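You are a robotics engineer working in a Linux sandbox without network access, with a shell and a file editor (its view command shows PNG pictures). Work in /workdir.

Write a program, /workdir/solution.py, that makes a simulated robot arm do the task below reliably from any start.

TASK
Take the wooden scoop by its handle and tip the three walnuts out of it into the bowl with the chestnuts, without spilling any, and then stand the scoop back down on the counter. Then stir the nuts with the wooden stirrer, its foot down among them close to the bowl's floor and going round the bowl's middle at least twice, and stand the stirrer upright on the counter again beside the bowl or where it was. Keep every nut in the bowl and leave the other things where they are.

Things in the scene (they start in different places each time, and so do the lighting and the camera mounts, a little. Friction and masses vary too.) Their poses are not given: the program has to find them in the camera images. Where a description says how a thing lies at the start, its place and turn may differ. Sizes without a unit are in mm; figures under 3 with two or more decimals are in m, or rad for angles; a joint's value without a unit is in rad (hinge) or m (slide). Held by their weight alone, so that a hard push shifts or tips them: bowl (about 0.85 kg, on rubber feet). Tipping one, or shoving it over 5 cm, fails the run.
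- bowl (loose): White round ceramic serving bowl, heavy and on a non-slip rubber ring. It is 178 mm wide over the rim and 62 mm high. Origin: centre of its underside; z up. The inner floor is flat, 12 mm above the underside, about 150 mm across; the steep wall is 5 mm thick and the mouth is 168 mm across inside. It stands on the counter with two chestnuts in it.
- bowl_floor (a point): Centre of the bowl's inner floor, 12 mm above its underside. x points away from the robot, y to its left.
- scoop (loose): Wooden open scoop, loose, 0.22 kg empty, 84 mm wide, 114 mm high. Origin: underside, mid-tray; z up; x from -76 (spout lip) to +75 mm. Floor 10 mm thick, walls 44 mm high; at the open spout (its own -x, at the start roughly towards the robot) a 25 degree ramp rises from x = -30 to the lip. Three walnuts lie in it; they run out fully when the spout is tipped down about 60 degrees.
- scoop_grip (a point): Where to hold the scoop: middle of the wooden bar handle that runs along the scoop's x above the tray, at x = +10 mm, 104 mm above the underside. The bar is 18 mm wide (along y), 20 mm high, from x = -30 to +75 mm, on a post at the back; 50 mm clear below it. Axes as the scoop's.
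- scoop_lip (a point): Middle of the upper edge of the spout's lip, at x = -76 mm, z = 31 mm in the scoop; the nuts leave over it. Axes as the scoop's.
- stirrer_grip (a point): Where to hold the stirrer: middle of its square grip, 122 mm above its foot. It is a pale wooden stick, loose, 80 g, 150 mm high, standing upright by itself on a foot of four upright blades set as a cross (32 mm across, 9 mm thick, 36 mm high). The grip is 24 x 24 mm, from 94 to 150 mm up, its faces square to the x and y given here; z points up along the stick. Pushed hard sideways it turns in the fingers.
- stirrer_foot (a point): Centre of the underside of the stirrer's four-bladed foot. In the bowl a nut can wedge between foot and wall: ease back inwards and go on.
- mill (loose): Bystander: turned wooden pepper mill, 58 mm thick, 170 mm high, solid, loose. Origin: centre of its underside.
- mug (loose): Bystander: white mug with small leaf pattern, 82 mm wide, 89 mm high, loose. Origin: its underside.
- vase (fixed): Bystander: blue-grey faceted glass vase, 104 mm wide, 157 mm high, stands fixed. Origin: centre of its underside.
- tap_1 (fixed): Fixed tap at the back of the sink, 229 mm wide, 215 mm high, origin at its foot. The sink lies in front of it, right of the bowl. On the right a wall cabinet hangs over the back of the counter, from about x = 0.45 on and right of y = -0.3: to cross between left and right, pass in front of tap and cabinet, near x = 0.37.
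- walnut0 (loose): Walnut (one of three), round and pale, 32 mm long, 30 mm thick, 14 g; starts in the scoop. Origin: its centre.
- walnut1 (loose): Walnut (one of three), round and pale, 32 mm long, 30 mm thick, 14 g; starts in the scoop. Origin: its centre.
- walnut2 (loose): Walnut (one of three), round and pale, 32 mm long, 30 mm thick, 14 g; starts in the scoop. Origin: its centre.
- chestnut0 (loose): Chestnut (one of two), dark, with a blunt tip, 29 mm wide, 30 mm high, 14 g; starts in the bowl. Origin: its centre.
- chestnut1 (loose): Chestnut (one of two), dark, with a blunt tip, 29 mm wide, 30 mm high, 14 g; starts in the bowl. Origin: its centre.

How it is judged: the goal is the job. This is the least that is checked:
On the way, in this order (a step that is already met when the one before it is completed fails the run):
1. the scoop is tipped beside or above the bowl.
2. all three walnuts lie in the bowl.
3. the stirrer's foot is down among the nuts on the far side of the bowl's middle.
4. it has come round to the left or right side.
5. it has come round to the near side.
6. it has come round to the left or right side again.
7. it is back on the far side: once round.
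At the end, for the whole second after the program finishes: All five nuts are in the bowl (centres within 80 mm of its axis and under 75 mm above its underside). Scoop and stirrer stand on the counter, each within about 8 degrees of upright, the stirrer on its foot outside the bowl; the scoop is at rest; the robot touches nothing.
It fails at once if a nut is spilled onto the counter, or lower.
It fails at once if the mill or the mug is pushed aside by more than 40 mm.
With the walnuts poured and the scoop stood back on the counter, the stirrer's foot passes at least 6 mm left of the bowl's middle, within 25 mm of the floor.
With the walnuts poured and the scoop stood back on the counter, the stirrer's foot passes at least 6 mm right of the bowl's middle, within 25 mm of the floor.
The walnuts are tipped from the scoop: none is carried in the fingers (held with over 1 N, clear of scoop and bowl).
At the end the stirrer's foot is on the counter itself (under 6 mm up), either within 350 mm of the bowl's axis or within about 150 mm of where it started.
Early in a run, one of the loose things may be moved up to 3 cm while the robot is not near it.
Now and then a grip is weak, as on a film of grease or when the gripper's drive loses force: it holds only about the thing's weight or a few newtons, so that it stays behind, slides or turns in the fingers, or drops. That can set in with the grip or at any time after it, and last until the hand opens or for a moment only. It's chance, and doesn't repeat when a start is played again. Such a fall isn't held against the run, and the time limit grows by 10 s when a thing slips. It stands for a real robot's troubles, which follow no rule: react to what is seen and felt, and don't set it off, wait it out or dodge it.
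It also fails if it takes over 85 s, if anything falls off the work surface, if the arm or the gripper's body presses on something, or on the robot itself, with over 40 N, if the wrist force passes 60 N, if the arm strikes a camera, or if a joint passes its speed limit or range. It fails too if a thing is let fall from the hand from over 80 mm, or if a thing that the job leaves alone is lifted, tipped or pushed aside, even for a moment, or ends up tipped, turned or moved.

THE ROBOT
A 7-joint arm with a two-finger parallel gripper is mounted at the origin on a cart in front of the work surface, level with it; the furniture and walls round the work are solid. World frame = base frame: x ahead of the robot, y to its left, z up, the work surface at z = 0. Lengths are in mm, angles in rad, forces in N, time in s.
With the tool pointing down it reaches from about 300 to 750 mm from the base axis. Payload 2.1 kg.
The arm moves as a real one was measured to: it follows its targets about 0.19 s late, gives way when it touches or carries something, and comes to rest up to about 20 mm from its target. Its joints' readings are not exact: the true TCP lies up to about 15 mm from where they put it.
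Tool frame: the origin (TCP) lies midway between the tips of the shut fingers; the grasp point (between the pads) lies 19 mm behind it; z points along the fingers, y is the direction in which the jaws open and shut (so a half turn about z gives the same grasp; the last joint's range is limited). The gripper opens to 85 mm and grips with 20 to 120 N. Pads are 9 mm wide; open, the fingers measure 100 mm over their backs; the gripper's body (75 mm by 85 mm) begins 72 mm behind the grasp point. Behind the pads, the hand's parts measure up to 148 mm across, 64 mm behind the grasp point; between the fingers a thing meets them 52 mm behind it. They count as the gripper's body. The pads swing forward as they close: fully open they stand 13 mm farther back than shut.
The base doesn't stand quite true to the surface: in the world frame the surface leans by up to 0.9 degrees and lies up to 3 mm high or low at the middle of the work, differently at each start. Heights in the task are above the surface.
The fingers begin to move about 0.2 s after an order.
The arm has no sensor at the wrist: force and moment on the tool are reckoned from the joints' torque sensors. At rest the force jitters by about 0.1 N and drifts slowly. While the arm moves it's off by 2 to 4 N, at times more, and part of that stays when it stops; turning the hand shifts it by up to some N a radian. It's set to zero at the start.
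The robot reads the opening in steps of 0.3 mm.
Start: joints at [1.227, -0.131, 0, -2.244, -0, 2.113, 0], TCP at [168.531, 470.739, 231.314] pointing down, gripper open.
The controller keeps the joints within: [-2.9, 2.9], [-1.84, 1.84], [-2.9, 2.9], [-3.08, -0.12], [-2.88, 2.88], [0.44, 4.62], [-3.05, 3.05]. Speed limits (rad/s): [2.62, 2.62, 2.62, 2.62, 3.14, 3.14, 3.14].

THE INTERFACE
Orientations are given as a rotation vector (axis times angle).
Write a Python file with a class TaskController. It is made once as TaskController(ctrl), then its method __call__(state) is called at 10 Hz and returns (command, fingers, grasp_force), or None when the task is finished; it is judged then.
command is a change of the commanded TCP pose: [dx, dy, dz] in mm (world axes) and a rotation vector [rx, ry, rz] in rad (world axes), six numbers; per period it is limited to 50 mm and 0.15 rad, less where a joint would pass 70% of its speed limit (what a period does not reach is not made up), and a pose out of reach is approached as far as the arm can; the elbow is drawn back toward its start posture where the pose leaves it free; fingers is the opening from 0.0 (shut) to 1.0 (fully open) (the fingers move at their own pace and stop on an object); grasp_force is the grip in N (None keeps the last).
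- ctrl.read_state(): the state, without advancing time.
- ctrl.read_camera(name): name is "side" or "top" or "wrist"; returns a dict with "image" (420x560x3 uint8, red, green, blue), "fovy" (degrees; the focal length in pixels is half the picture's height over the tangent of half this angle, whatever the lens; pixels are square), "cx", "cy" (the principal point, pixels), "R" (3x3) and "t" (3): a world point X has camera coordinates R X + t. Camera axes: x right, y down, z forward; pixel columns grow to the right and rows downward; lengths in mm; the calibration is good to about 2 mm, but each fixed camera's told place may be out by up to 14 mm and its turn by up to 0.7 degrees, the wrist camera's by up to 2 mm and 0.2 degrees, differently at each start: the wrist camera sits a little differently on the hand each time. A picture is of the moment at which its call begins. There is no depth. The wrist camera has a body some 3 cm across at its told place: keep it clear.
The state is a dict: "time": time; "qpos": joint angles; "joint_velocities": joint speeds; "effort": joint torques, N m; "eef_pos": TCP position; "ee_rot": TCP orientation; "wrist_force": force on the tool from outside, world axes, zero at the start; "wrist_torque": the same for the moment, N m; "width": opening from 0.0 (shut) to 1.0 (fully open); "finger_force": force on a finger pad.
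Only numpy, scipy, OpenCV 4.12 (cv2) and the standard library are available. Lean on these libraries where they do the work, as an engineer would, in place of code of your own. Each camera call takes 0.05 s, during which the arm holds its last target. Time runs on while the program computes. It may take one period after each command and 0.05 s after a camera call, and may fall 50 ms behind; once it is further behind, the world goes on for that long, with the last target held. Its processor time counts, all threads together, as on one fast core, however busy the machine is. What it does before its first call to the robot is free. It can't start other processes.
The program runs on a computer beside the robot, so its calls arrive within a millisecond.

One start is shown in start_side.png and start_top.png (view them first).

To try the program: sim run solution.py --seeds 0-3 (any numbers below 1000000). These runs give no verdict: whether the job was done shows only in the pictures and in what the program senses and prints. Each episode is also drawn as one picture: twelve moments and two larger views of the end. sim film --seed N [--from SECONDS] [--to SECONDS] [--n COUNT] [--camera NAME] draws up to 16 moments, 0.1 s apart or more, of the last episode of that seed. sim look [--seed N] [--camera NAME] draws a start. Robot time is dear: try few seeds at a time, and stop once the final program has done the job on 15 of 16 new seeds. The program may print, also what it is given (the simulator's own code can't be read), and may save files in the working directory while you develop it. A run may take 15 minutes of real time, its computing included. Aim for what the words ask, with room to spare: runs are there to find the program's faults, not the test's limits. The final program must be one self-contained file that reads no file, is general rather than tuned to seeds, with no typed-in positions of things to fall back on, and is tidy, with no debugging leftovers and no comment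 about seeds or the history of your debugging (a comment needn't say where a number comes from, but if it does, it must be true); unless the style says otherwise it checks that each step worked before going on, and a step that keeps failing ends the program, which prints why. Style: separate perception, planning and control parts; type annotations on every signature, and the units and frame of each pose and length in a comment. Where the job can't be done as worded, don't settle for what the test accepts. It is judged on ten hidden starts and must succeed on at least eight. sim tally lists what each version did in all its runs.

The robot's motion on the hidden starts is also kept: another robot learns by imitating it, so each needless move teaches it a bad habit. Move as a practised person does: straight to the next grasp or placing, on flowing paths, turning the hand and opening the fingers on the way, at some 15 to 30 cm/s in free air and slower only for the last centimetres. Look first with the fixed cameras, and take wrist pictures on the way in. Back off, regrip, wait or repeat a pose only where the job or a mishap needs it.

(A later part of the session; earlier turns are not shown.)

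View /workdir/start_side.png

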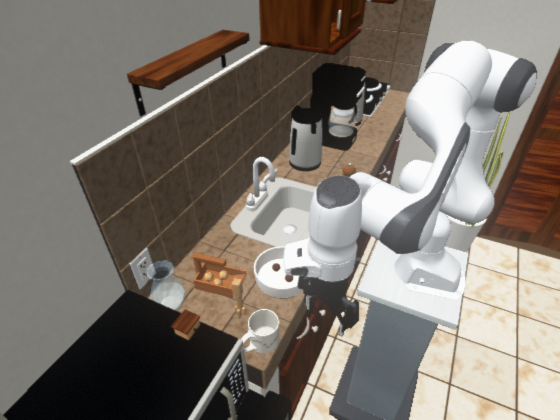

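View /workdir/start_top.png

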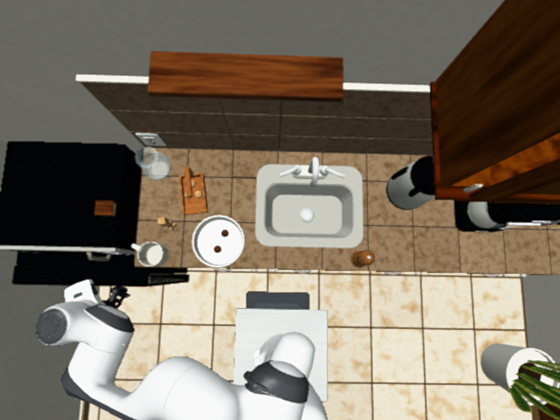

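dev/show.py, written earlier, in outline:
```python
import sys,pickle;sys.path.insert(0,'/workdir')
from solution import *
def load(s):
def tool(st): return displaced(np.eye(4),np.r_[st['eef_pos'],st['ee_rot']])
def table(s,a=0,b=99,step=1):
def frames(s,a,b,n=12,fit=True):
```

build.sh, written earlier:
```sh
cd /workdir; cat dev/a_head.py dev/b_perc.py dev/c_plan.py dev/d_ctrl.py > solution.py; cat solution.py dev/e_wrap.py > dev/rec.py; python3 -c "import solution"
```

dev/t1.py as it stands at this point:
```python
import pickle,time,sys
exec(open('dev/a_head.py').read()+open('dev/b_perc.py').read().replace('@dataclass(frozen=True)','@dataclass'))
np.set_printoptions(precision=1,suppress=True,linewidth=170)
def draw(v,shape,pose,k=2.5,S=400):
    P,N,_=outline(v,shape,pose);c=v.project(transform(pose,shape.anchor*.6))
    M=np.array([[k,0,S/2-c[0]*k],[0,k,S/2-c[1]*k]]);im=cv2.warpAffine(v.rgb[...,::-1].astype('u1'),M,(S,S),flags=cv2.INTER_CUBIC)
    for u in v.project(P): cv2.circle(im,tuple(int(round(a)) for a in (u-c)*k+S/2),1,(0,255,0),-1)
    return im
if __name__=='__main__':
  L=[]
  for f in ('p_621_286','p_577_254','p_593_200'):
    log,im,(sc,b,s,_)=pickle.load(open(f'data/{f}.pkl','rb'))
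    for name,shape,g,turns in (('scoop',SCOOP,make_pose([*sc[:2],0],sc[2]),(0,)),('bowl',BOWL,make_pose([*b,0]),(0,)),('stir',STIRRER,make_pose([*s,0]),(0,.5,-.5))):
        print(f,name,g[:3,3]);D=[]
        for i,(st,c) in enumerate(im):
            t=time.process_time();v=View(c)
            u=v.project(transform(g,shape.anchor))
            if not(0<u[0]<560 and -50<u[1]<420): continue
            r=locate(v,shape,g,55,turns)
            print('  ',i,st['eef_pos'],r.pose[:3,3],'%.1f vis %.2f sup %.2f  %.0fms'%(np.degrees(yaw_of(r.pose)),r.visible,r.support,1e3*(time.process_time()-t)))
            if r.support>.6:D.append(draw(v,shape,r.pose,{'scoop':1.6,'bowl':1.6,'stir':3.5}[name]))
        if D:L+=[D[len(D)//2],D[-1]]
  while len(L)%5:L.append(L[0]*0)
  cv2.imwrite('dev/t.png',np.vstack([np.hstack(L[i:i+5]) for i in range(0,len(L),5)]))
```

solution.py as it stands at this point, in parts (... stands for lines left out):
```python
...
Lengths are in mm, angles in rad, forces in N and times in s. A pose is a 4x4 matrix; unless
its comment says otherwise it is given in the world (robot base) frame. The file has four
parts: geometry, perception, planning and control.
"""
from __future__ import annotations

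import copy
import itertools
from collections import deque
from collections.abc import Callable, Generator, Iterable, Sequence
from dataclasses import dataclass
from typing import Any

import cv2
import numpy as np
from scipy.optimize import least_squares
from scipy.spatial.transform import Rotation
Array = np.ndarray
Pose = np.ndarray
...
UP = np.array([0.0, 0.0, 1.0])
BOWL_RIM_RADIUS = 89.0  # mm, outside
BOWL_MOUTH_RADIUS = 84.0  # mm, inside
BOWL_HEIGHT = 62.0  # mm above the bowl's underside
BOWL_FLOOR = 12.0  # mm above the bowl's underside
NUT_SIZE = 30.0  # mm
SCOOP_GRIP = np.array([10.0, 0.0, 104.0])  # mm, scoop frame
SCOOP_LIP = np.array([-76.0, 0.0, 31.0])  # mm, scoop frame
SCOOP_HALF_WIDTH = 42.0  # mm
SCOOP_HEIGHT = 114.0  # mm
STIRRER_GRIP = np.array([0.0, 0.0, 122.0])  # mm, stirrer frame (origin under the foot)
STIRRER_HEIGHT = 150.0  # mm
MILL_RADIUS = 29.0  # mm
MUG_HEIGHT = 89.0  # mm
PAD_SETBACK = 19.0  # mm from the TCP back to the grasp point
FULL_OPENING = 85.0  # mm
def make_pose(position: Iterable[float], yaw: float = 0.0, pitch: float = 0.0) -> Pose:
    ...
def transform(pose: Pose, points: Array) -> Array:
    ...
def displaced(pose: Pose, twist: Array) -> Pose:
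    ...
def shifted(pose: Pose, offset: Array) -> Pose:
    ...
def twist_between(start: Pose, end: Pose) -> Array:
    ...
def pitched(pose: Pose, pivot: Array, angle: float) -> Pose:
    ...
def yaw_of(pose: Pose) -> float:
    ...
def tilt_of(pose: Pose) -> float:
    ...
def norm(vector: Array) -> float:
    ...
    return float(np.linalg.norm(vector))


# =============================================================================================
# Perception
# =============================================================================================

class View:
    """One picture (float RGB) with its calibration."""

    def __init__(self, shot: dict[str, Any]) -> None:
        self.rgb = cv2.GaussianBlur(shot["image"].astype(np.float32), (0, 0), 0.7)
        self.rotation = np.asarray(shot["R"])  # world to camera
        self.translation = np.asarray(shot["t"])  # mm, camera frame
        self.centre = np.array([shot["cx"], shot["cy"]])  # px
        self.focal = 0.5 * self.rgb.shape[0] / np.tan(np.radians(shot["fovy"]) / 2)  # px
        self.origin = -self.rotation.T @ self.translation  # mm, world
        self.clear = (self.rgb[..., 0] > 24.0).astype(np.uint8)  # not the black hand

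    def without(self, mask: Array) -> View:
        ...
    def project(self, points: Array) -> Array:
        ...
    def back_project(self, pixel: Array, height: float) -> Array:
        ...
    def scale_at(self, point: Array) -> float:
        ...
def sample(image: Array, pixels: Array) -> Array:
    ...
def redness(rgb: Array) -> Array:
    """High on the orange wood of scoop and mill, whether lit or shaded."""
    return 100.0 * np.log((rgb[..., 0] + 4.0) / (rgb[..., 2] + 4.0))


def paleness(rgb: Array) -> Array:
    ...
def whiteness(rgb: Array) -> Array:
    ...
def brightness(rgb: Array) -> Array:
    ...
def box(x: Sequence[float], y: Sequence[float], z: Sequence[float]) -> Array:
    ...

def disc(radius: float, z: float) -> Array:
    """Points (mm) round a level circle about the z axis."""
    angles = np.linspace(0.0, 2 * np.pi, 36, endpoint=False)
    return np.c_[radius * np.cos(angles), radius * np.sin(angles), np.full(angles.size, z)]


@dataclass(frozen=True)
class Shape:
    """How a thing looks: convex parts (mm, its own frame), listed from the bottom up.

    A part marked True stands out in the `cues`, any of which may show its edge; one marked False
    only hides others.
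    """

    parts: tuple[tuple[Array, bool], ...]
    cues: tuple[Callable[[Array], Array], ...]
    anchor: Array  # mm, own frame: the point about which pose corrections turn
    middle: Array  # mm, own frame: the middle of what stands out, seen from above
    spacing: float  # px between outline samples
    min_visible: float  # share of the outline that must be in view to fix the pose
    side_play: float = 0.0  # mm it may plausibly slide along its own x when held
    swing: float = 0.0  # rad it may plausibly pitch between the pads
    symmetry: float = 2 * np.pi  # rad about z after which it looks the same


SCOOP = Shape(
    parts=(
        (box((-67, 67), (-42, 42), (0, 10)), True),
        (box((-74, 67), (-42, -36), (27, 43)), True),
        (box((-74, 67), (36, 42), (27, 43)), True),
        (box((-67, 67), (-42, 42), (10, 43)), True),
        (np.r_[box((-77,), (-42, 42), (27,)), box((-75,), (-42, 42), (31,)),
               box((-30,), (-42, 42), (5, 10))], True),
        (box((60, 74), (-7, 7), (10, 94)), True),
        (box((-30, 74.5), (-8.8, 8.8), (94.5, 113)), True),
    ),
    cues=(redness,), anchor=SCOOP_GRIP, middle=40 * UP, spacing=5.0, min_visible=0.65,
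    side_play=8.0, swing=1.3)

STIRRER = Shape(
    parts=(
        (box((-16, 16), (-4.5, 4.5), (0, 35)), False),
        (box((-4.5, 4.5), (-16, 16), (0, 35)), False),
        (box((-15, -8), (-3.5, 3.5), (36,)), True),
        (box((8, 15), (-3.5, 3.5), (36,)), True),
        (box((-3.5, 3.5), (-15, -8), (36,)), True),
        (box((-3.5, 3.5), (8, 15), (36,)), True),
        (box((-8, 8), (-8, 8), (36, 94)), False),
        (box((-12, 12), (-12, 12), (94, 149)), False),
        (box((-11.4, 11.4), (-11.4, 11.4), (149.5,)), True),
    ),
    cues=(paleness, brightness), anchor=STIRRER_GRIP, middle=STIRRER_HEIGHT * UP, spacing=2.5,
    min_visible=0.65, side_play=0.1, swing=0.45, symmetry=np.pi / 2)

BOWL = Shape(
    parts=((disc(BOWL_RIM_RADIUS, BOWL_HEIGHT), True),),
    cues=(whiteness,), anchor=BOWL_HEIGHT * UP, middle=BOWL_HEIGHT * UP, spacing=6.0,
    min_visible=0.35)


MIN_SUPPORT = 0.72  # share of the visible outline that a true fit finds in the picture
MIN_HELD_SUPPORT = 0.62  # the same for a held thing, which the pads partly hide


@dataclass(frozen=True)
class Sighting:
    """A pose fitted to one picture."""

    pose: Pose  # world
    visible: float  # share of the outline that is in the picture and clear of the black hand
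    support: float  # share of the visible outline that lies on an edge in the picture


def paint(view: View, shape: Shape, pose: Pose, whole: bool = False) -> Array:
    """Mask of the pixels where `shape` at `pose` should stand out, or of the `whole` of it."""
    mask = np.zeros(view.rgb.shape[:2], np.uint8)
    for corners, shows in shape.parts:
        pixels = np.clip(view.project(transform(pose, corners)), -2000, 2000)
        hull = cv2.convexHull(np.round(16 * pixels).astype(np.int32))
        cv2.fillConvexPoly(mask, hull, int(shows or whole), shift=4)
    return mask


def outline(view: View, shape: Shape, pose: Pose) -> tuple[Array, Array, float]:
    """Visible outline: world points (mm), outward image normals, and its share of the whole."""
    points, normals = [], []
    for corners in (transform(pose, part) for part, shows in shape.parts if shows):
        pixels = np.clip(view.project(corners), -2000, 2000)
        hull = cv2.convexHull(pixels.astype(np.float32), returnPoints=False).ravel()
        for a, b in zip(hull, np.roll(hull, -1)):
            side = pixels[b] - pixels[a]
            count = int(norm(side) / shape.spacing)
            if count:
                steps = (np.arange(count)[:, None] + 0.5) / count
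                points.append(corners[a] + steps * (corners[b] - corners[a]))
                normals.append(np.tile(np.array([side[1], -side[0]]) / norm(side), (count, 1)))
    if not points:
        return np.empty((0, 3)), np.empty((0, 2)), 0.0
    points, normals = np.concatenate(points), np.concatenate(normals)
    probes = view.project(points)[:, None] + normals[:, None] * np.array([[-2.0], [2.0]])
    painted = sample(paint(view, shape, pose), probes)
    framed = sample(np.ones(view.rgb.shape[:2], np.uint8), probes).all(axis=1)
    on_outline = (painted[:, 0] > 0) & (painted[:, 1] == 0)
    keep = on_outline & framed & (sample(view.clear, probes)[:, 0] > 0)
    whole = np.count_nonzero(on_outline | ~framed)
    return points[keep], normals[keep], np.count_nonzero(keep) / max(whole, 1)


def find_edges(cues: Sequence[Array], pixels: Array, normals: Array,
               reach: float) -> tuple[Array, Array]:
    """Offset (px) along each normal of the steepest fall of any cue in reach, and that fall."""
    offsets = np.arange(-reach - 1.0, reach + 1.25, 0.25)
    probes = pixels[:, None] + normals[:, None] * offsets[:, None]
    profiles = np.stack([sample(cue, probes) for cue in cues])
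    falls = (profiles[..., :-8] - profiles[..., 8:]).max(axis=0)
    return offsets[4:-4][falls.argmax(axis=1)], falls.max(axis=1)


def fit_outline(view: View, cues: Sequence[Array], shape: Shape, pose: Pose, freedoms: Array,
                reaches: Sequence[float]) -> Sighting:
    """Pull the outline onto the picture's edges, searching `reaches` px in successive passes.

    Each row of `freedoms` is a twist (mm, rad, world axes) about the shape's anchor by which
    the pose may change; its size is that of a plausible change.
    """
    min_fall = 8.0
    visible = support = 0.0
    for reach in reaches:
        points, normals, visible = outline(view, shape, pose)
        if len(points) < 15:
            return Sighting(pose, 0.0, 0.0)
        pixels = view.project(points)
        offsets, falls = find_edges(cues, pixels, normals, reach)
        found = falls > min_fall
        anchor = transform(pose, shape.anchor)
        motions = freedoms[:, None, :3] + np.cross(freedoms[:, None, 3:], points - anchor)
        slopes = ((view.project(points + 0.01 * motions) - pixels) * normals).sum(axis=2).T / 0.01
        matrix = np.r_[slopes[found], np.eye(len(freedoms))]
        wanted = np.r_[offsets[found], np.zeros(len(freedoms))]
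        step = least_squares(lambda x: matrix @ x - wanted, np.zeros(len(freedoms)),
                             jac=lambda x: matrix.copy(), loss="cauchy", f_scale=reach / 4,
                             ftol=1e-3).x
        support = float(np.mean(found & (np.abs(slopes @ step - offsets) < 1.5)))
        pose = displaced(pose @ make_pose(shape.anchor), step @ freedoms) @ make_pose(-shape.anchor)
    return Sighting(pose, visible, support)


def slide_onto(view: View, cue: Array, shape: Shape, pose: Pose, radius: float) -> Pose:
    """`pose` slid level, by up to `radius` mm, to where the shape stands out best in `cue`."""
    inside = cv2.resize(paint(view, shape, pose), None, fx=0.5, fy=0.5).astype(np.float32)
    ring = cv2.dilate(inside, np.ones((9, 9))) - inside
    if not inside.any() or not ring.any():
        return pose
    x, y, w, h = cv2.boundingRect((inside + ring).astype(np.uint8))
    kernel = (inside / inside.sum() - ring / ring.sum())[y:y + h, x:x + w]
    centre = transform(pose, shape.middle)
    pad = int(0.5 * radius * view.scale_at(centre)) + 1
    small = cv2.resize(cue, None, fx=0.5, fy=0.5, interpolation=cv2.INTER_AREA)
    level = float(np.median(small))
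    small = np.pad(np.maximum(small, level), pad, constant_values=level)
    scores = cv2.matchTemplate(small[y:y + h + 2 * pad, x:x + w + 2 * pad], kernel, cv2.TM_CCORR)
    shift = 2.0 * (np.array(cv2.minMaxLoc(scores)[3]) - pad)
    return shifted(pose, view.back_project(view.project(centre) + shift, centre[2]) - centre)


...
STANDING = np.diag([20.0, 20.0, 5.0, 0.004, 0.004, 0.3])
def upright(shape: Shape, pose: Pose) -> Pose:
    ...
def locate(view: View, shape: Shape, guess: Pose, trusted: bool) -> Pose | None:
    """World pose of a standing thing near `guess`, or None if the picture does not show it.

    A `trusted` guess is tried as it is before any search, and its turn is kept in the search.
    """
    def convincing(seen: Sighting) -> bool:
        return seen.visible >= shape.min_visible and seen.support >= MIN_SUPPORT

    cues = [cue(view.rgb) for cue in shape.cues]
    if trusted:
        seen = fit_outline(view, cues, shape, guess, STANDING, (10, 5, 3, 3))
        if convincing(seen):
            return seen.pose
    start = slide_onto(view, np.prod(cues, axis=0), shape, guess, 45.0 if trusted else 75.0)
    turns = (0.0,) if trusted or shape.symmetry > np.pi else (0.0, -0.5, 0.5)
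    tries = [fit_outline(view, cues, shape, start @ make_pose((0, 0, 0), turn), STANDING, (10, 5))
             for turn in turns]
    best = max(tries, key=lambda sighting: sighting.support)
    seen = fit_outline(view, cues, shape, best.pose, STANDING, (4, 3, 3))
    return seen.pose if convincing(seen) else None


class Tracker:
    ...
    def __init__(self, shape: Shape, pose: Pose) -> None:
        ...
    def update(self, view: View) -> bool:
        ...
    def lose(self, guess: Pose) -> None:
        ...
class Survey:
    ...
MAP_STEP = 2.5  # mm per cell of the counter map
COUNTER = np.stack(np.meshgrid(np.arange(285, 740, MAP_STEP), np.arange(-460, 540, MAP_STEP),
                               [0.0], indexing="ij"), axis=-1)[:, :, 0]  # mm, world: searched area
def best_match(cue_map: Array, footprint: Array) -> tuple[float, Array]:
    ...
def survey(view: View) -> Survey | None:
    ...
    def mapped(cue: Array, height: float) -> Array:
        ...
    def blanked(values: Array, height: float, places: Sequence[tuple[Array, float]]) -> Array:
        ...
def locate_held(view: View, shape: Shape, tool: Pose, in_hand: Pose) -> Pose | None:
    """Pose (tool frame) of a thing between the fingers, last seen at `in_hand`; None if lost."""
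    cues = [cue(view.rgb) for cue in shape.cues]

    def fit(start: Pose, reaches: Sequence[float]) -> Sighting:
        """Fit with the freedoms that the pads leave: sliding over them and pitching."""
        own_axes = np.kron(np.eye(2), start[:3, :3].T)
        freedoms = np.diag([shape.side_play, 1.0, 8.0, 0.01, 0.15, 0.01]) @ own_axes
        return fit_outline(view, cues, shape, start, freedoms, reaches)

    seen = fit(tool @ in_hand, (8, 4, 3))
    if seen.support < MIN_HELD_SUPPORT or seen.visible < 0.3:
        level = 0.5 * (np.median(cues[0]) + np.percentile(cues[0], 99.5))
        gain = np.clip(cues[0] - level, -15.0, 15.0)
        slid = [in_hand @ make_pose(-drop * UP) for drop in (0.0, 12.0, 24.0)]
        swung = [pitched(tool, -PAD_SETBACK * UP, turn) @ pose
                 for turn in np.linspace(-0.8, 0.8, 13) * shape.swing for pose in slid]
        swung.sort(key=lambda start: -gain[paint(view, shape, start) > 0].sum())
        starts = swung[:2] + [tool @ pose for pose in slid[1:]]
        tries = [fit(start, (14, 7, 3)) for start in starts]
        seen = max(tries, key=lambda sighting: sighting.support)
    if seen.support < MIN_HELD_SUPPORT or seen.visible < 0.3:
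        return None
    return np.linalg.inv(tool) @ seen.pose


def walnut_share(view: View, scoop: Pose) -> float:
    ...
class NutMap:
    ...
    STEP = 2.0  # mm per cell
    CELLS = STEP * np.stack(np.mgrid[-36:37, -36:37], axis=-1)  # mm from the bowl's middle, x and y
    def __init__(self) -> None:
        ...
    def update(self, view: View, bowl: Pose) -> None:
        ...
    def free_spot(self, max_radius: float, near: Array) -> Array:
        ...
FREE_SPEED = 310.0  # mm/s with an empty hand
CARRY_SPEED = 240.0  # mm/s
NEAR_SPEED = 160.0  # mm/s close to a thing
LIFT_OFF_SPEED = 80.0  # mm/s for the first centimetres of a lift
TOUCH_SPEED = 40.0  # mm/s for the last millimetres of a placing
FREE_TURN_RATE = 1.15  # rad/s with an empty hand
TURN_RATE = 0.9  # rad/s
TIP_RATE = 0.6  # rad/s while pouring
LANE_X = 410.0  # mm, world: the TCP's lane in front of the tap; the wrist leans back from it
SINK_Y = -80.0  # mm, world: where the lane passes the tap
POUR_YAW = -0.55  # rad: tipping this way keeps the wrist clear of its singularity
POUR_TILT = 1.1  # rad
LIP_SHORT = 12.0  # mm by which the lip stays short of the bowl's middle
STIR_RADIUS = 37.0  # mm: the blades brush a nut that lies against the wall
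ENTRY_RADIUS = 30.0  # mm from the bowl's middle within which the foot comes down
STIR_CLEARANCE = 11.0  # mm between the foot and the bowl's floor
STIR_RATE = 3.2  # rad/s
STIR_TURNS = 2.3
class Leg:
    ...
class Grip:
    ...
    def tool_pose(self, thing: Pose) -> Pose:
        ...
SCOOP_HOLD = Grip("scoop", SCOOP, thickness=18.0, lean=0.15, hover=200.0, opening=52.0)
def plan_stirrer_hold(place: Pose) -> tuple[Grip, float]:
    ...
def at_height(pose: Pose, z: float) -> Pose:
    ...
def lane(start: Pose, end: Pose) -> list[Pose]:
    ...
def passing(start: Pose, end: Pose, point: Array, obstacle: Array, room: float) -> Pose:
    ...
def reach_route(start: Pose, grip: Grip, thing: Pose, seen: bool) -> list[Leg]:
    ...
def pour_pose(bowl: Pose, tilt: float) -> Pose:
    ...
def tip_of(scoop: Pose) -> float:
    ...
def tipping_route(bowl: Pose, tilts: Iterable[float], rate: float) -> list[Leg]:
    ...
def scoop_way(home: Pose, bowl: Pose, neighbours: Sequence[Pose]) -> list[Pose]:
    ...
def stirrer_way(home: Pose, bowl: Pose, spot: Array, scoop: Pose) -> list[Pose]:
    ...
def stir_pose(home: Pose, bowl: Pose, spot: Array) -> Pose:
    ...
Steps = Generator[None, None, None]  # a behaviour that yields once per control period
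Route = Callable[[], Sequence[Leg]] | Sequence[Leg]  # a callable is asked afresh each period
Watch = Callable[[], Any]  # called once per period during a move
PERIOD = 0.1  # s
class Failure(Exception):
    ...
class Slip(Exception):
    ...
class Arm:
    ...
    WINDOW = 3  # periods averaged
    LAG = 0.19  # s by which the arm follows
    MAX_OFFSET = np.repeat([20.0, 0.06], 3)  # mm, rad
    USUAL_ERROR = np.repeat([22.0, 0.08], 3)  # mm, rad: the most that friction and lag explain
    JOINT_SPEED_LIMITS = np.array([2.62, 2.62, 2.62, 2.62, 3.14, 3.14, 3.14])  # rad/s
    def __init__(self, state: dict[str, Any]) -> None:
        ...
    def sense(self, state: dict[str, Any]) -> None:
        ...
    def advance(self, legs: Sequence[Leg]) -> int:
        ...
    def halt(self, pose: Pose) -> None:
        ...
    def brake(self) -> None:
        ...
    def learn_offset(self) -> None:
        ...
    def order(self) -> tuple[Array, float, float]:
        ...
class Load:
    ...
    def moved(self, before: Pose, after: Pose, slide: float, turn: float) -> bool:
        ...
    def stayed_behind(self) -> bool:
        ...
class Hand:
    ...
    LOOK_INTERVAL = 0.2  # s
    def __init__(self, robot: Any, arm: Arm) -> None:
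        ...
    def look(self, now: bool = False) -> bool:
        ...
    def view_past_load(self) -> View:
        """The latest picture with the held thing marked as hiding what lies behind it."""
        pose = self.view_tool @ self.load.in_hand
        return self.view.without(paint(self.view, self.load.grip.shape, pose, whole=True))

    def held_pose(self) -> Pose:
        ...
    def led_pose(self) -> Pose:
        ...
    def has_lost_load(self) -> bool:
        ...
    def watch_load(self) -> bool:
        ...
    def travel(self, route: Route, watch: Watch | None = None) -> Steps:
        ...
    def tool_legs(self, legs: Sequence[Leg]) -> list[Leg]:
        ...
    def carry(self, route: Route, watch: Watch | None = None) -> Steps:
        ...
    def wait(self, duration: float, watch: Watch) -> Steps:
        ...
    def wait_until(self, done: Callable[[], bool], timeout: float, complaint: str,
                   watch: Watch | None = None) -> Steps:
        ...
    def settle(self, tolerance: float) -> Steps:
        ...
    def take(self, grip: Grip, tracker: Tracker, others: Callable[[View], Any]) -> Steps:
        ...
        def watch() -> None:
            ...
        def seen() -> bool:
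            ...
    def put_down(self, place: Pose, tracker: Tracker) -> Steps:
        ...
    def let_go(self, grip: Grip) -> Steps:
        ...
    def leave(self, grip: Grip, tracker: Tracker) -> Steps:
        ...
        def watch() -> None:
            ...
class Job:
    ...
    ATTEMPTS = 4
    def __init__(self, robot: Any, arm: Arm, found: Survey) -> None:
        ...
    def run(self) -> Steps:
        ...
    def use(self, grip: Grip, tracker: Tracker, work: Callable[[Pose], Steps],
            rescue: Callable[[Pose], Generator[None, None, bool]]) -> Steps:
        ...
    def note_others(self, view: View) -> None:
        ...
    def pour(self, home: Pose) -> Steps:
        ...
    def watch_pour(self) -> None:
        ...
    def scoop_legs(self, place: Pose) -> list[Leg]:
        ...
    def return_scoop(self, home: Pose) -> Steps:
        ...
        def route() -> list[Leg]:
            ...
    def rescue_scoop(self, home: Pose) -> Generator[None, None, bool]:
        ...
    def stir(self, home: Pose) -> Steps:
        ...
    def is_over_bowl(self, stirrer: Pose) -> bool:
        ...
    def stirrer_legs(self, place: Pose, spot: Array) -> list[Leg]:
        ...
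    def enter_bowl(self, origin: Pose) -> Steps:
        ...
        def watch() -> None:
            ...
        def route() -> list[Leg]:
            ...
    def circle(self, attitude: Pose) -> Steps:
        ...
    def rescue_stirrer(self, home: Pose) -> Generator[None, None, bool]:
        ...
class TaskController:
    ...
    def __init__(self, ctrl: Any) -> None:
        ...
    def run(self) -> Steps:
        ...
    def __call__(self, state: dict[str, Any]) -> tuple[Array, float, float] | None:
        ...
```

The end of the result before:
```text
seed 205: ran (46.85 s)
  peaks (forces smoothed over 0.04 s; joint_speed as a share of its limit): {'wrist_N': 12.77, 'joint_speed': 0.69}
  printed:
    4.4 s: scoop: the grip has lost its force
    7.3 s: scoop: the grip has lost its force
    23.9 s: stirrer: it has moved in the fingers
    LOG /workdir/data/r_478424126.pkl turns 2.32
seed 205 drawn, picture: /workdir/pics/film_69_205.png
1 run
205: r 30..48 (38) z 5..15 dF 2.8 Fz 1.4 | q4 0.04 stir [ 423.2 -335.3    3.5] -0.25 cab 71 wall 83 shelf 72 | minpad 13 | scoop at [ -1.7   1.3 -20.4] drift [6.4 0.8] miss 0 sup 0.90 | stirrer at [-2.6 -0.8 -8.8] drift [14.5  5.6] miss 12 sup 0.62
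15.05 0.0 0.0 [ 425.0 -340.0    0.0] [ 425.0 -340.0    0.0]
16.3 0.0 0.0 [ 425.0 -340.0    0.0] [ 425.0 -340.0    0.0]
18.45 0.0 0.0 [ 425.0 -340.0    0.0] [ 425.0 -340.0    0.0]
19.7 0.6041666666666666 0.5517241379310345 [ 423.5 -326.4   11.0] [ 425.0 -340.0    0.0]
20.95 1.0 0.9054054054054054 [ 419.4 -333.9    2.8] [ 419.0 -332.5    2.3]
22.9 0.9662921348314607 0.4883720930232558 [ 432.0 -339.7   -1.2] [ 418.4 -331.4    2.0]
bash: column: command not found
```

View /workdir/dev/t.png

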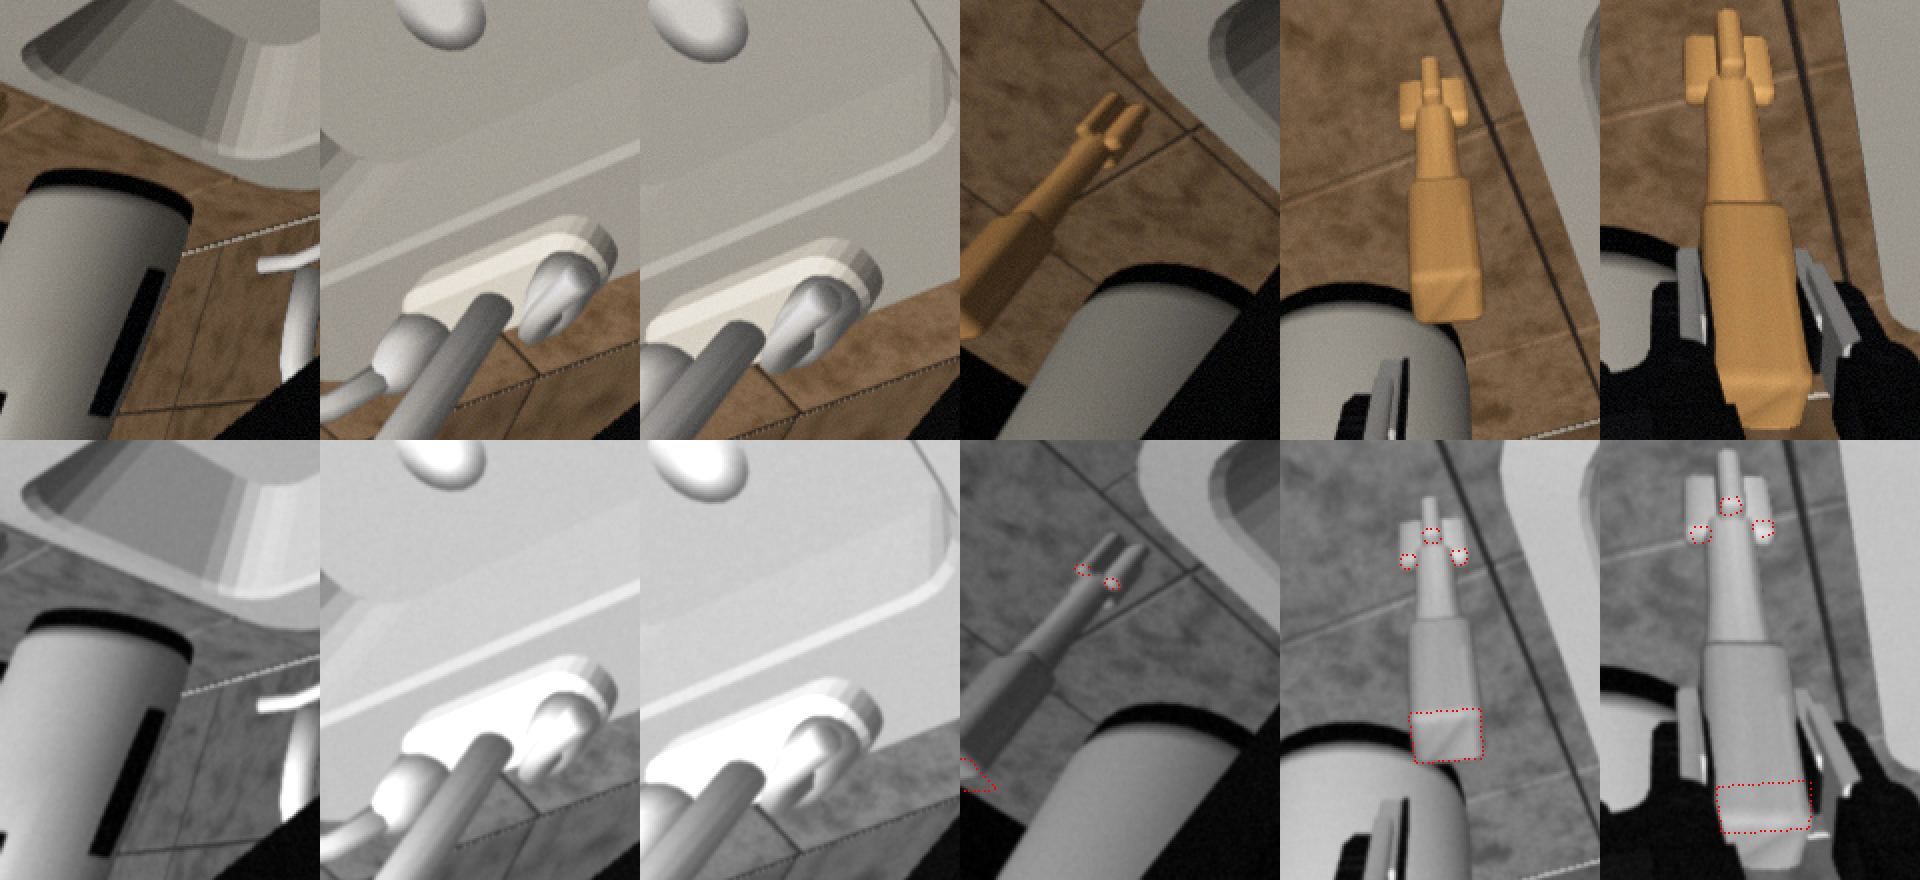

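```bash
cd /workdir && cat > dev/v9.py <<'E'
import sys;sys.path.insert(0,'/workdir/dev')
from show import *
rows=[]
for group in ([205,111,114,0,1,3],[5,6,10,11,12,14]):
  A=[];B=[]
  for s in group:
    log,im=load(s);H=[x for x in im if x[3] and x[3][0]=='stirrer']
    for x in (H[0],H[len(H)//2]):
        v=View(x[2]);sl=np.s_[130:360,245:365]
        A.append(x[2]['image'][...,::-1][sl]);B.append(cv2.cvtColor(np.clip(redness(v.rgb)*2,0,255).astype('u1'),cv2.COLOR_GRAY2BGR)[sl])
  rows+=[np.hstack(A),np.hstack(B)]
cv2.imwrite('dev/t.png',cv2.resize(np.vstack(rows),None,fx=1.38,fy=1.38))
E
python3 dev/v9.py
```

View /workdir/dev/t.png

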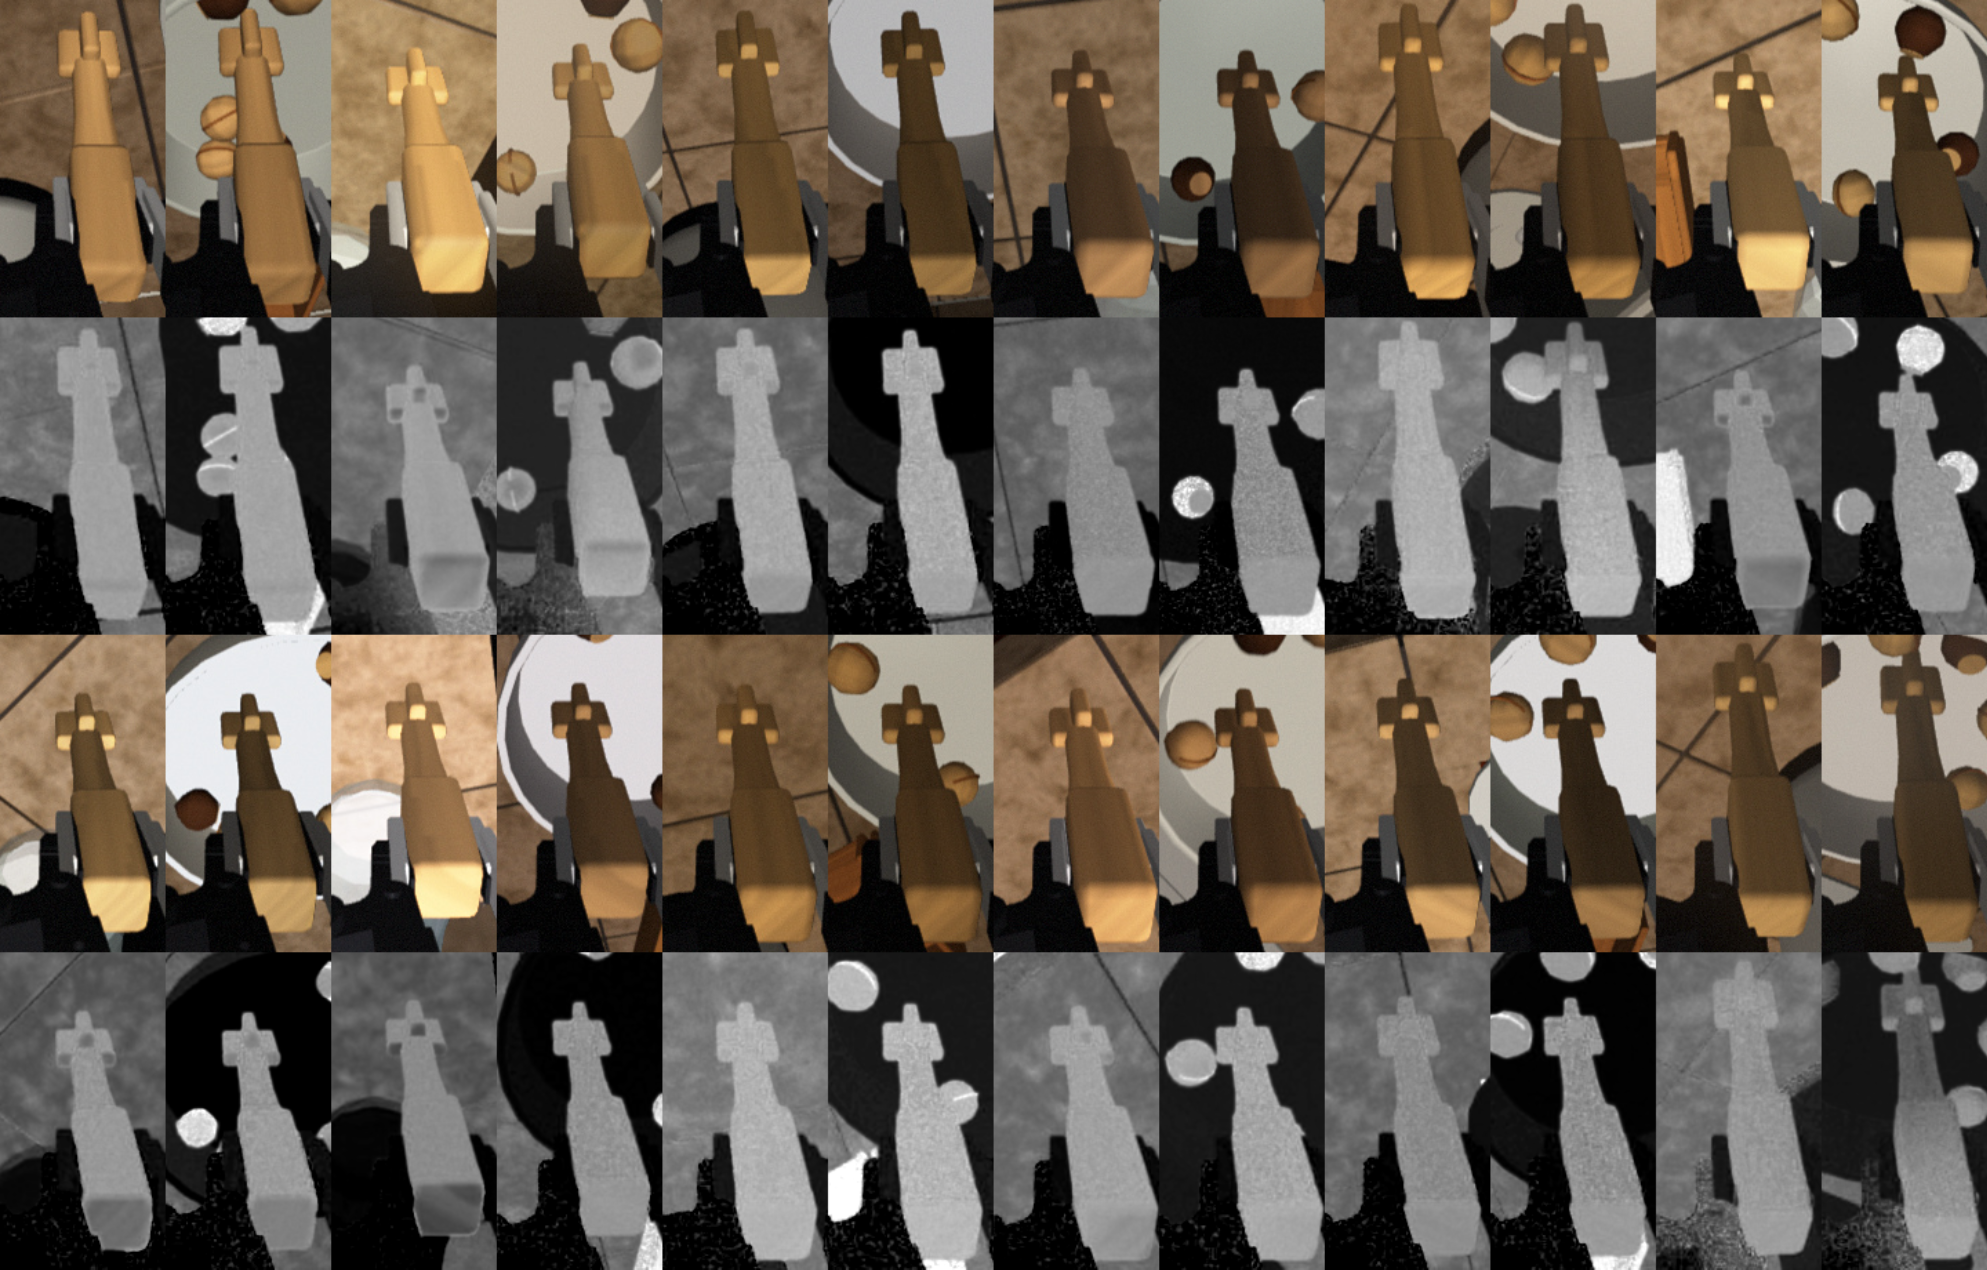

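```bash
cd /workdir && cp solution.py dev/sol_v18.py && cp dev/b_perc.py dev/b_perc.v18 && grep -n "paint(\|\.cues\|cues\|outline(\|spacing\|\.parts" dev/b_perc.py dev/c_plan.py dev/d_ctrl.py && python3 - <<'E'
p='dev/b_perc.py'; s=open(p).read()
def rep(a,b,n=1):
    global s
    assert s.count(a)==n,(a,s.count(a)); s=s.replace(a,b)
rep('''class View:
''','''Cue = Callable[[Array], Array]  # turns an RGB picture into one in which something stands out


class View:
''')
rep('''  # not the black hand
''','''  # not the black hand
        self.cue = functools.cache(lambda cue: cue(self.rgb))  # this picture as a Cue turns it
''')
rep('''    """High on the orange wood of scoop and mill, whether lit or shaded."""''','''    """High on wood, whether lit or shaded; highest on the orange wood of scoop and mill."""''')
rep('''def disc(''','''def bevelled(half_x: float, half_y: float, z: Sequence[float], bevel: float) -> Array:
    """Corners (mm) of a box about the z axis, between two heights, with its edges taken off."""
    corners = box((-half_x, half_x), (-half_y, half_y), z)
    inwards = bevel * np.sign(corners.mean(axis=0) - corners)
    return np.concatenate([corners + inwards * (1.0 - axis) for axis in np.eye(3)])


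def disc(''')
a=s.index('@dataclass(frozen=True)\nclass Shape'); b=s.index('MIN_SUPPORT =')
s=s[:a]+'''@dataclass(frozen=True)
class Figure:
    """What stands out of a thing: convex parts (mm, its own frame), listed from the bottom up.

    A part marked True stands out in the `cues`, any of which may show its edge; one marked False
    only hides others.
    """

    parts: tuple[tuple[Array, bool], ...]
    cues: tuple[Cue, ...]
    spacing: float  # px between outline samples


@dataclass(frozen=True)
class Shape:
    """How a thing looks. It is searched for by its first figure and fitted by all of them."""

    figures: tuple[Figure, ...]
    anchor: Array  # mm, own frame: the point about which pose corrections turn
    middle: Array  # mm, own frame: the middle of the first figure, seen from above
    min_visible: float  # share of the outline that must be in view to fix the pose
    side_play: float = 0.0  # mm it may plausibly slide along its own x when held
    swing: float = 0.0  # rad it may plausibly pitch between the pads
    symmetry: float = 2 * np.pi  # rad about z after which it looks the same


SCOOP_BODY = Figure(
    parts=(
        (box((-67, 67), (-42, 42), (0, 10)), True),
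        (box((-74, 67), (-42, -36), (27, 43)), True),
        (box((-74, 67), (36, 42), (27, 43)), True),
        (box((-67, 67), (-42, 42), (10, 43)), True),
        (np.r_[box((-77,), (-42, 42), (27,)), box((-75,), (-42, 42), (31,)),
               box((-30,), (-42, 42), (5, 10))], True),
        (box((60, 74), (-7, 7), (10, 94)), True),
        (box((-30, 74.5), (-8.8, 8.8), (94.5, 113)), True),
    ),
    cues=(redness,), spacing=5.0)

STIRRER_BODY = Figure(
    parts=(
        (bevelled(16, 4.5, (0, 36), 1.5), True),
        (bevelled(4.5, 16, (0, 36), 1.5), True),
        (np.r_[disc(8.5, 36), disc(8.5, 94)], True),
        (bevelled(12, 12, (94, 150), 2.0), True),
    ),
    cues=(redness,), spacing=4.0)

STIRRER_TOPS = Figure(
    parts=(
        (box((-16, 16), (-4.5, 4.5), (0, 35)), False),
        (box((-4.5, 4.5), (-16, 16), (0, 35)), False),
        (box((-15, -8), (-3.5, 3.5), (36,)), True),
        (box((8, 15), (-3.5, 3.5), (36,)), True),
        (box((-3.5, 3.5), (-15, -8), (36,)), True),
        (box((-3.5, 3.5), (8, 15), (36,)), True),
        (box((-8, 8), (-8, 8), (36, 94)), False),
        (box((-12, 12), (-12, 12), (94, 149)), False),
        (box((-11.4, 11.4), (-11.4, 11.4), (149.5,)), True),
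    ),
    cues=(paleness, brightness), spacing=2.5)

BOWL_MOUTH = Figure(((disc(BOWL_RIM_RADIUS, BOWL_HEIGHT), True),), cues=(whiteness,), spacing=6.0)

SCOOP = Shape((SCOOP_BODY,), anchor=SCOOP_GRIP, middle=40 * UP, min_visible=0.65,
              side_play=8.0, swing=1.3)
STIRRER = Shape((STIRRER_TOPS, STIRRER_BODY), anchor=STIRRER_GRIP, middle=STIRRER_HEIGHT * UP,
                min_visible=0.65, side_play=0.1, swing=0.45, symmetry=np.pi / 2)
BOWL = Shape((BOWL_MOUTH,), anchor=BOWL_HEIGHT * UP, middle=BOWL_HEIGHT * UP, min_visible=0.35)

'''+s[b:]
rep('''def paint(view: View, shape: Shape, pose: Pose, whole: bool = False) -> Array:
    """Mask of the pixels where `shape` at `pose` should stand out, or of the `whole` of it."""''','''def paint(view: View, figure: Figure, pose: Pose, whole: bool = False) -> Array:
    """Mask of the pixels where `figure` at `pose` should stand out, or of the `whole` of it."""''')
rep("in shape.parts","in figure.parts",2)
rep("def outline(view: View, shape: Shape,","def outline(view: View, figure: Figure,")
rep("shape.spacing","figure.spacing")
rep("sample(paint(view, shape, pose), probes)","sample(paint(view, figure, pose), probes)")
a=s.index('def find_edges'); b=s.index('    """Pull the outline')
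s=s[:a]+'''def find_edges(view: View, figure: Figure, points: Array, normals: Array,
               reach: float) -> tuple[Array, Array]:
    """Offset (px) of the steepest fall of a cue within `reach` px of each point, and that fall.

    The search runs from the world points (mm) along their image normals.
    """
    if not len(points):
        return np.empty(0), np.empty(0)
    offsets = np.arange(-reach - 1.0, reach + 1.25, 0.25)
    probes = view.project(points)[:, None] + normals[:, None] * offsets[:, None]
    profiles = np.stack([sample(view.cue(cue), probes) for cue in figure.cues])
    falls = (profiles[..., :-8] - profiles[..., 8:]).max(axis=0)
    return offsets[4:-4][falls.argmax(axis=1)], falls.max(axis=1)


def fit_outline(view: View, shape: Shape, pose: Pose, freedoms: Array,
                reaches: Sequence[float]) -> Sighting:
'''+s[b:]
rep('''        points, normals, visible = outline(view, shape, pose)
        if len(points) < 15:
            return Sighting(pose, 0.0, 0.0)
        pixels = view.project(points)
        offsets, falls = find_edges(cues, pixels, normals, reach)
''','''        traces, visible = [], 1.0
        for figure in shape.figures:
            points, normals, share = outline(view, figure, pose)
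            traces.append((points, normals, *find_edges(view, figure, points, normals, reach)))
            visible = min(visible, share)
        points, normals, offsets, falls = map(np.concatenate, zip(*traces))
        if len(points) < 15:
            return Sighting(pose, 0.0, 0.0)
        pixels = view.project(points)
''')
rep('''def slide_onto(view: View, cue: Array, shape: Shape, pose: Pose, radius: float) -> Pose:
    """`pose` slid level, by up to `radius` mm, to where the shape stands out best in `cue`."""
    inside = cv2.resize(paint(view, shape, pose),''','''def slide_onto(view: View, shape: Shape, pose: Pose, radius: float) -> Pose:
    """`pose` slid level, by up to `radius` mm, to where the shape stands out best."""
    figure = shape.figures[0]
    cue = np.prod([view.cue(cue) for cue in figure.cues], axis=0)
    inside = cv2.resize(paint(view, figure, pose),''')
rep("    cues = [cue(view.rgb) for cue in shape.cues]\n\n","")
rep("    cues = [cue(view.rgb) for cue in shape.cues]\n","")
s=s.replace("fit_outline(view, cues, ","fit_outline(view, ")
rep("slide_onto(view, np.prod(cues, axis=0), ","slide_onto(view, ")
rep('''        level = 0.5 * (np.median(cues[0]) + np.percentile(cues[0], 99.5))
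        gain = np.clip(cues[0] - level,''','''        figure = shape.figures[0]
        cue = view.cue(figure.cues[0])
        level = 0.5 * (np.median(cue) + np.percentile(cue, 99.5))
        gain = np.clip(cue - level,''')
rep("gain[paint(view, shape, start)","gain[paint(view, figure, start)")
open(p,'w').write(s)
p='dev/a_head.py'; s=open(p).read(); rep("import itertools\n","import functools\nimport itertools\n"); open(p,'w').write(s)
p='dev/d_ctrl.py'; s=open(p).read()
rep('''        return self.view.without(paint(self.view, self.load.grip.shape, pose, whole=True))''','''        figure = self.load.grip.shape.figures[0]
        return self.view.without(paint(self.view, figure, pose, whole=True))''')
open(p,'w').write(s)
E
sh dev/build.sh; awk 'length>100{print FNR}' solution.py
cat > dev/v10.py <<'E'
# residuals of the body figure at poses fitted from the tops alone
import sys;sys.path.insert(0,'/workdir/dev')
from show import *
import dataclasses as dc
TOP=dc.replace(STIRRER,figures=(STIRRER_TOPS,));BODY=dc.replace(STIRRER,figures=(STIRRER_BODY,))
data=[]
for s in [111,114,0,1,3,5,6,7,8,9,10,11,12,13,14,15,205]:
  log,im=load(s);k=0
  for n,st,c,h in im:
    if n!='wrist' or h or st['time']<12:continue
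    e=min(log,key=lambda e:abs(e['st']['time']-st['time']));T=tool(st)
    if norm((T-e['stir'])[:2,3])<60:
        v=View(c);f=fit_outline(v,TOP,e['stir'],STANDING,(10,5,3,3))
        if f.visible>.9 and f.support>.85 and k<8: data.append((s,c,f.pose));k+=1
pickle.dump(data,open('/tmp/st.pkl','wb'))
R=[]
for s,c,p in data:
    v=View(c);P,Nn,_=outline(v,STIRRER_BODY,p);o,f=find_edges(v,STIRRER_BODY,P,Nn,4)
    L=transform(np.linalg.inv(p),P);R.append(np.c_[L[:,2],o/v.scale_at(P.mean(0)),f,Nn[:,1],Nn[:,0]])
R=np.concatenate(R)
for a,b in [(-1,2),(2,34),(34,37),(37,50),(50,65),(65,80),(80,93),(93,97),(97,120),(120,147),(147,151)]:
    m=(R[:,0]>=a)&(R[:,0]<b);g=m&(R[:,2]>8)
    print(a,b,m.sum(),'found %.2f'%(g.sum()/max(m.sum(),1)),'off mm',[round(float(np.median(R[g&q,1])),2) if (g&q).sum()>5 else None for q in (R[:,4]<-.7,R[:,4]>.7,R[:,3]<-.7,R[:,3]>.7)])
for s in dict.fromkeys(d[0] for d in data):
    o=''
    for sh in (BODY,STIRRER):
        F=[(fit_outline(View(c),sh,p,STANDING,(10,5,3,3)),p) for t,c,p in data if t==s]
        D=np.array([transform(f.pose,STIRRER_GRIP)-transform(p,STIRRER_GRIP) for f,p in F])
        o+=' | %s sd %s sup %.2f/%.2f'%(D.mean(0),D.std(0),min(f.support for f,p in F),np.median([f.support for f,p in F]))
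    print(s,o)
E
OMP_NUM_THREADS=1 python3 dev/v10.py
```

```text
dev/b_perc.py:79:    A part marked True stands out in the `cues`, any of which may show its edge; one marked False
dev/b_perc.py:84:    cues: tuple[Callable[[Array], Array], ...]
dev/b_perc.py:87:    spacing: float  # px between outline samples
dev/b_perc.py:105:    cues=(redness,), anchor=SCOOP_GRIP, middle=40 * UP, spacing=5.0, min_visible=0.65,
dev/b_perc.py:120:    cues=(paleness, brightness), anchor=STIRRER_GRIP, middle=STIRRER_HEIGHT * UP, spacing=2.5,
dev/b_perc.py:125:    cues=(whiteness,), anchor=BOWL_HEIGHT * UP, middle=BOWL_HEIGHT * UP, spacing=6.0,
dev/b_perc.py:142:def paint(view: View, shape: Shape, pose: Pose, whole: bool = False) -> Array:
dev/b_perc.py:145:    for corners, shows in shape.parts:
dev/b_perc.py:152:def outline(view: View, shape: Shape, pose: Pose) -> tuple[Array, Array, float]:
dev/b_perc.py:155:    for corners in (transform(pose, part) for part, shows in shape.parts if shows):
dev/b_perc.py:160:            count = int(norm(side) / shape.spacing)
dev/b_perc.py:169:    painted = sample(paint(view, shape, pose), probes)
dev/b_perc.py:177:def find_edges(cues: Sequence[Array], pixels: Array, normals: Array,
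dev/b_perc.py:182:    profiles = np.stack([sample(cue, probes) for cue in cues])
dev/b_perc.py:187:def fit_outline(view: View, cues: Sequence[Array], shape: Shape, pose: Pose, freedoms: Array,
dev/b_perc.py:197:        points, normals, visible = outline(view, shape, pose)
dev/b_perc.py:201:        offsets, falls = find_edges(cues, pixels, normals, reach)
dev/b_perc.py:218:    inside = cv2.resize(paint(view, shape, pose), None, fx=0.5, fy=0.5).astype(np.float32)
dev/b_perc.py:251:    cues = [cue(view.rgb) for cue in shape.cues]
dev/b_perc.py:253:        seen = fit_outline(view, cues, shape, guess, STANDING, (10, 5, 3, 3))
dev/b_perc.py:256:    start = slide_onto(view, np.prod(cues, axis=0), shape, guess, 45.0 if trusted else 75.0)
dev/b_perc.py:258:    tries = [fit_outline(view, cues, shape, start @ make_pose((0, 0, 0), turn), STANDING, (10, 5))
dev/b_perc.py:261:    seen = fit_outline(view, cues, shape, best.pose, STANDING, (4, 3, 3))
dev/b_perc.py:352:    cues = [cue(view.rgb) for cue in shape.cues]
dev/b_perc.py:358:        return fit_outline(view, cues, shape, start, freedoms, reaches)
dev/b_perc.py:362:        level = 0.5 * (np.median(cues[0]) + np.percentile(cues[0], 99.5))
dev/b_perc.py:363:        gain = np.clip(cues[0] - level, -15.0, 15.0)
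dev/b_perc.py:367:        swung.sort(key=lambda start: -gain[paint(view, shape, start) > 0].sum())
dev/d_ctrl.py:164:        return self.view.without(paint(self.view, self.load.grip.shape, pose, whole=True))
-1 2 674 found 0.99 off mm [-0.63, -0.58, -1.47, None]
2 34 789 found 0.99 off mm [-0.39, -0.51, None, None]
34 37 323 found 0.89 off mm [0.0, 0.26, None, 0.6]
37 50 114 found 0.95 off mm [0.0, 0.0, None, None]
50 65 321 found 0.99 off mm [0.0, 0.14, None, None]
65 80 308 found 0.97 off mm [0.18, 0.34, None, None]
80 93 19 found 1.00 off mm [None, 1.12, None, None]
93 97 584 found 0.96 off mm [-0.71, -0.63, -1.83, None]
97 120 904 found 0.97 off mm [-0.59, -0.82, None, None]
120 147 1036 found 0.97 off mm [-0.51, -0.7, None, None]
147 151 1281 found 0.91 off mm [0.0, 0.19, None, 1.27]
111  | [ 1.9  1.7 -0.8] sd [0.5 0.2 0.5] sup 0.81/0.91 | [ 0.2  0.3 -0.1] sd [0.1 0.2 0.3] sup 0.85/0.87
114  | [ 4.1 -0.3 -1.6] sd [1.0 0.1 0.9] sup 0.92/0.99 | [ 1.2 -0.1 -0.9] sd [0.3 0.0 0.3] sup 0.86/0.90
0  | [ 2.2  0.3 -1.3] sd [1.1 0.2 1.3] sup 0.86/0.86 | [ 0.1 -0.0  0.5] sd [0.3 0.0 0.7] sup 0.86/0.91
1  | [ 2.4 -3.5 -1.9] sd [0.3 0.3 0.4] sup 0.89/0.95 | [ 0.4 -0.6 -0.3] sd [0.2 0.2 0.2] sup 0.77/0.90
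3  | [ 2.7 -0.7 -1.4] sd [0.9 0.2 1.3] sup 0.72/0.91 | [ 0.2 -0.0 -0.1] sd [0.8 0.1 0.8] sup 0.73/0.88
5  | [ 2.3  3.9 -3.8] sd [0.5 0.7 1.1] sup 0.85/0.89 | [ 0.5  0.8 -0.9] sd [0.2 0.2 0.2] sup 0.86/0.87
6  | [ 4.9  0.7 -5.5] sd [0.2 0.5 1.1] sup 0.84/0.94 | [ 1.3  0.2 -1.5] sd [0.1 0.1 0.0] sup 0.85/0.95
7  | [ 3.9  1.1 -4.7] sd [1.1 1.3 1.7] sup 0.96/0.99 | [ 0.9  0.2 -1.1] sd [0.4 0.3 0.8] sup 0.93/0.95
8  | [ 6.2  0.3 -7.4] sd [0.4 0.9 2.6] sup 0.92/1.00 | [ 1.6  0.1 -2.0] sd [0.6 0.2 0.8] sup 0.73/0.92
9  | [ 4.1 -1.0 -4.5] sd [0.4 0.7 1.4] sup 0.97/0.97 | [ 1.0 -0.2 -1.2] sd [0.2 0.2 0.4] sup 0.88/0.91
10  | [ 2.1 -0.0 -0.7] sd [0.4 0.1 0.7] sup 0.98/0.98 | [ 0.3  0.1 -0.1] sd [0.3 0.0 0.4] sup 0.90/0.93
11  | [ 1.9 -1.2 -1.0] sd [0.5 0.2 0.7] sup 0.88/0.95 | [ 0.1 -0.3  0.1] sd [0.5 0.1 0.8] sup 0.84/0.85
12  | [ 4.0 -0.3 -3.2] sd [1.0 0.5 1.4] sup 0.84/0.86 | [ 0.7  0.1 -0.5] sd [0.3 0.0 0.3] sup 0.79/0.88
13  | [ 4.4  0.8 -2.4] sd [1.0 0.3 1.8] sup 0.74/0.94 | [ 1.3  0.3 -1.2] sd [0.5 0.1 0.4] sup 0.78/0.87
14  | [ 2.4 -2.7 -1.6] sd [0.7 0.5 0.9] sup 0.88/0.92 | [ 0.7 -0.7 -0.6] sd [0.4 0.4 0.4] sup 0.84/0.88
15  | [ 3.0 -1.5 -0.8] sd [1.4 1.4 2.7] sup 0.50/0.62 | [ 0.9 -0.5 -0.8] sd [0.6 0.3 0.6] sup 0.66/0.77
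205  | [ 2.7 -0.3 -0.7] sd [0.5 0.1 0.5] sup 0.94/0.95 | [0.1 0.1 0.1] sd [0.4 0.1 0.5] sup 0.82/0.84
```

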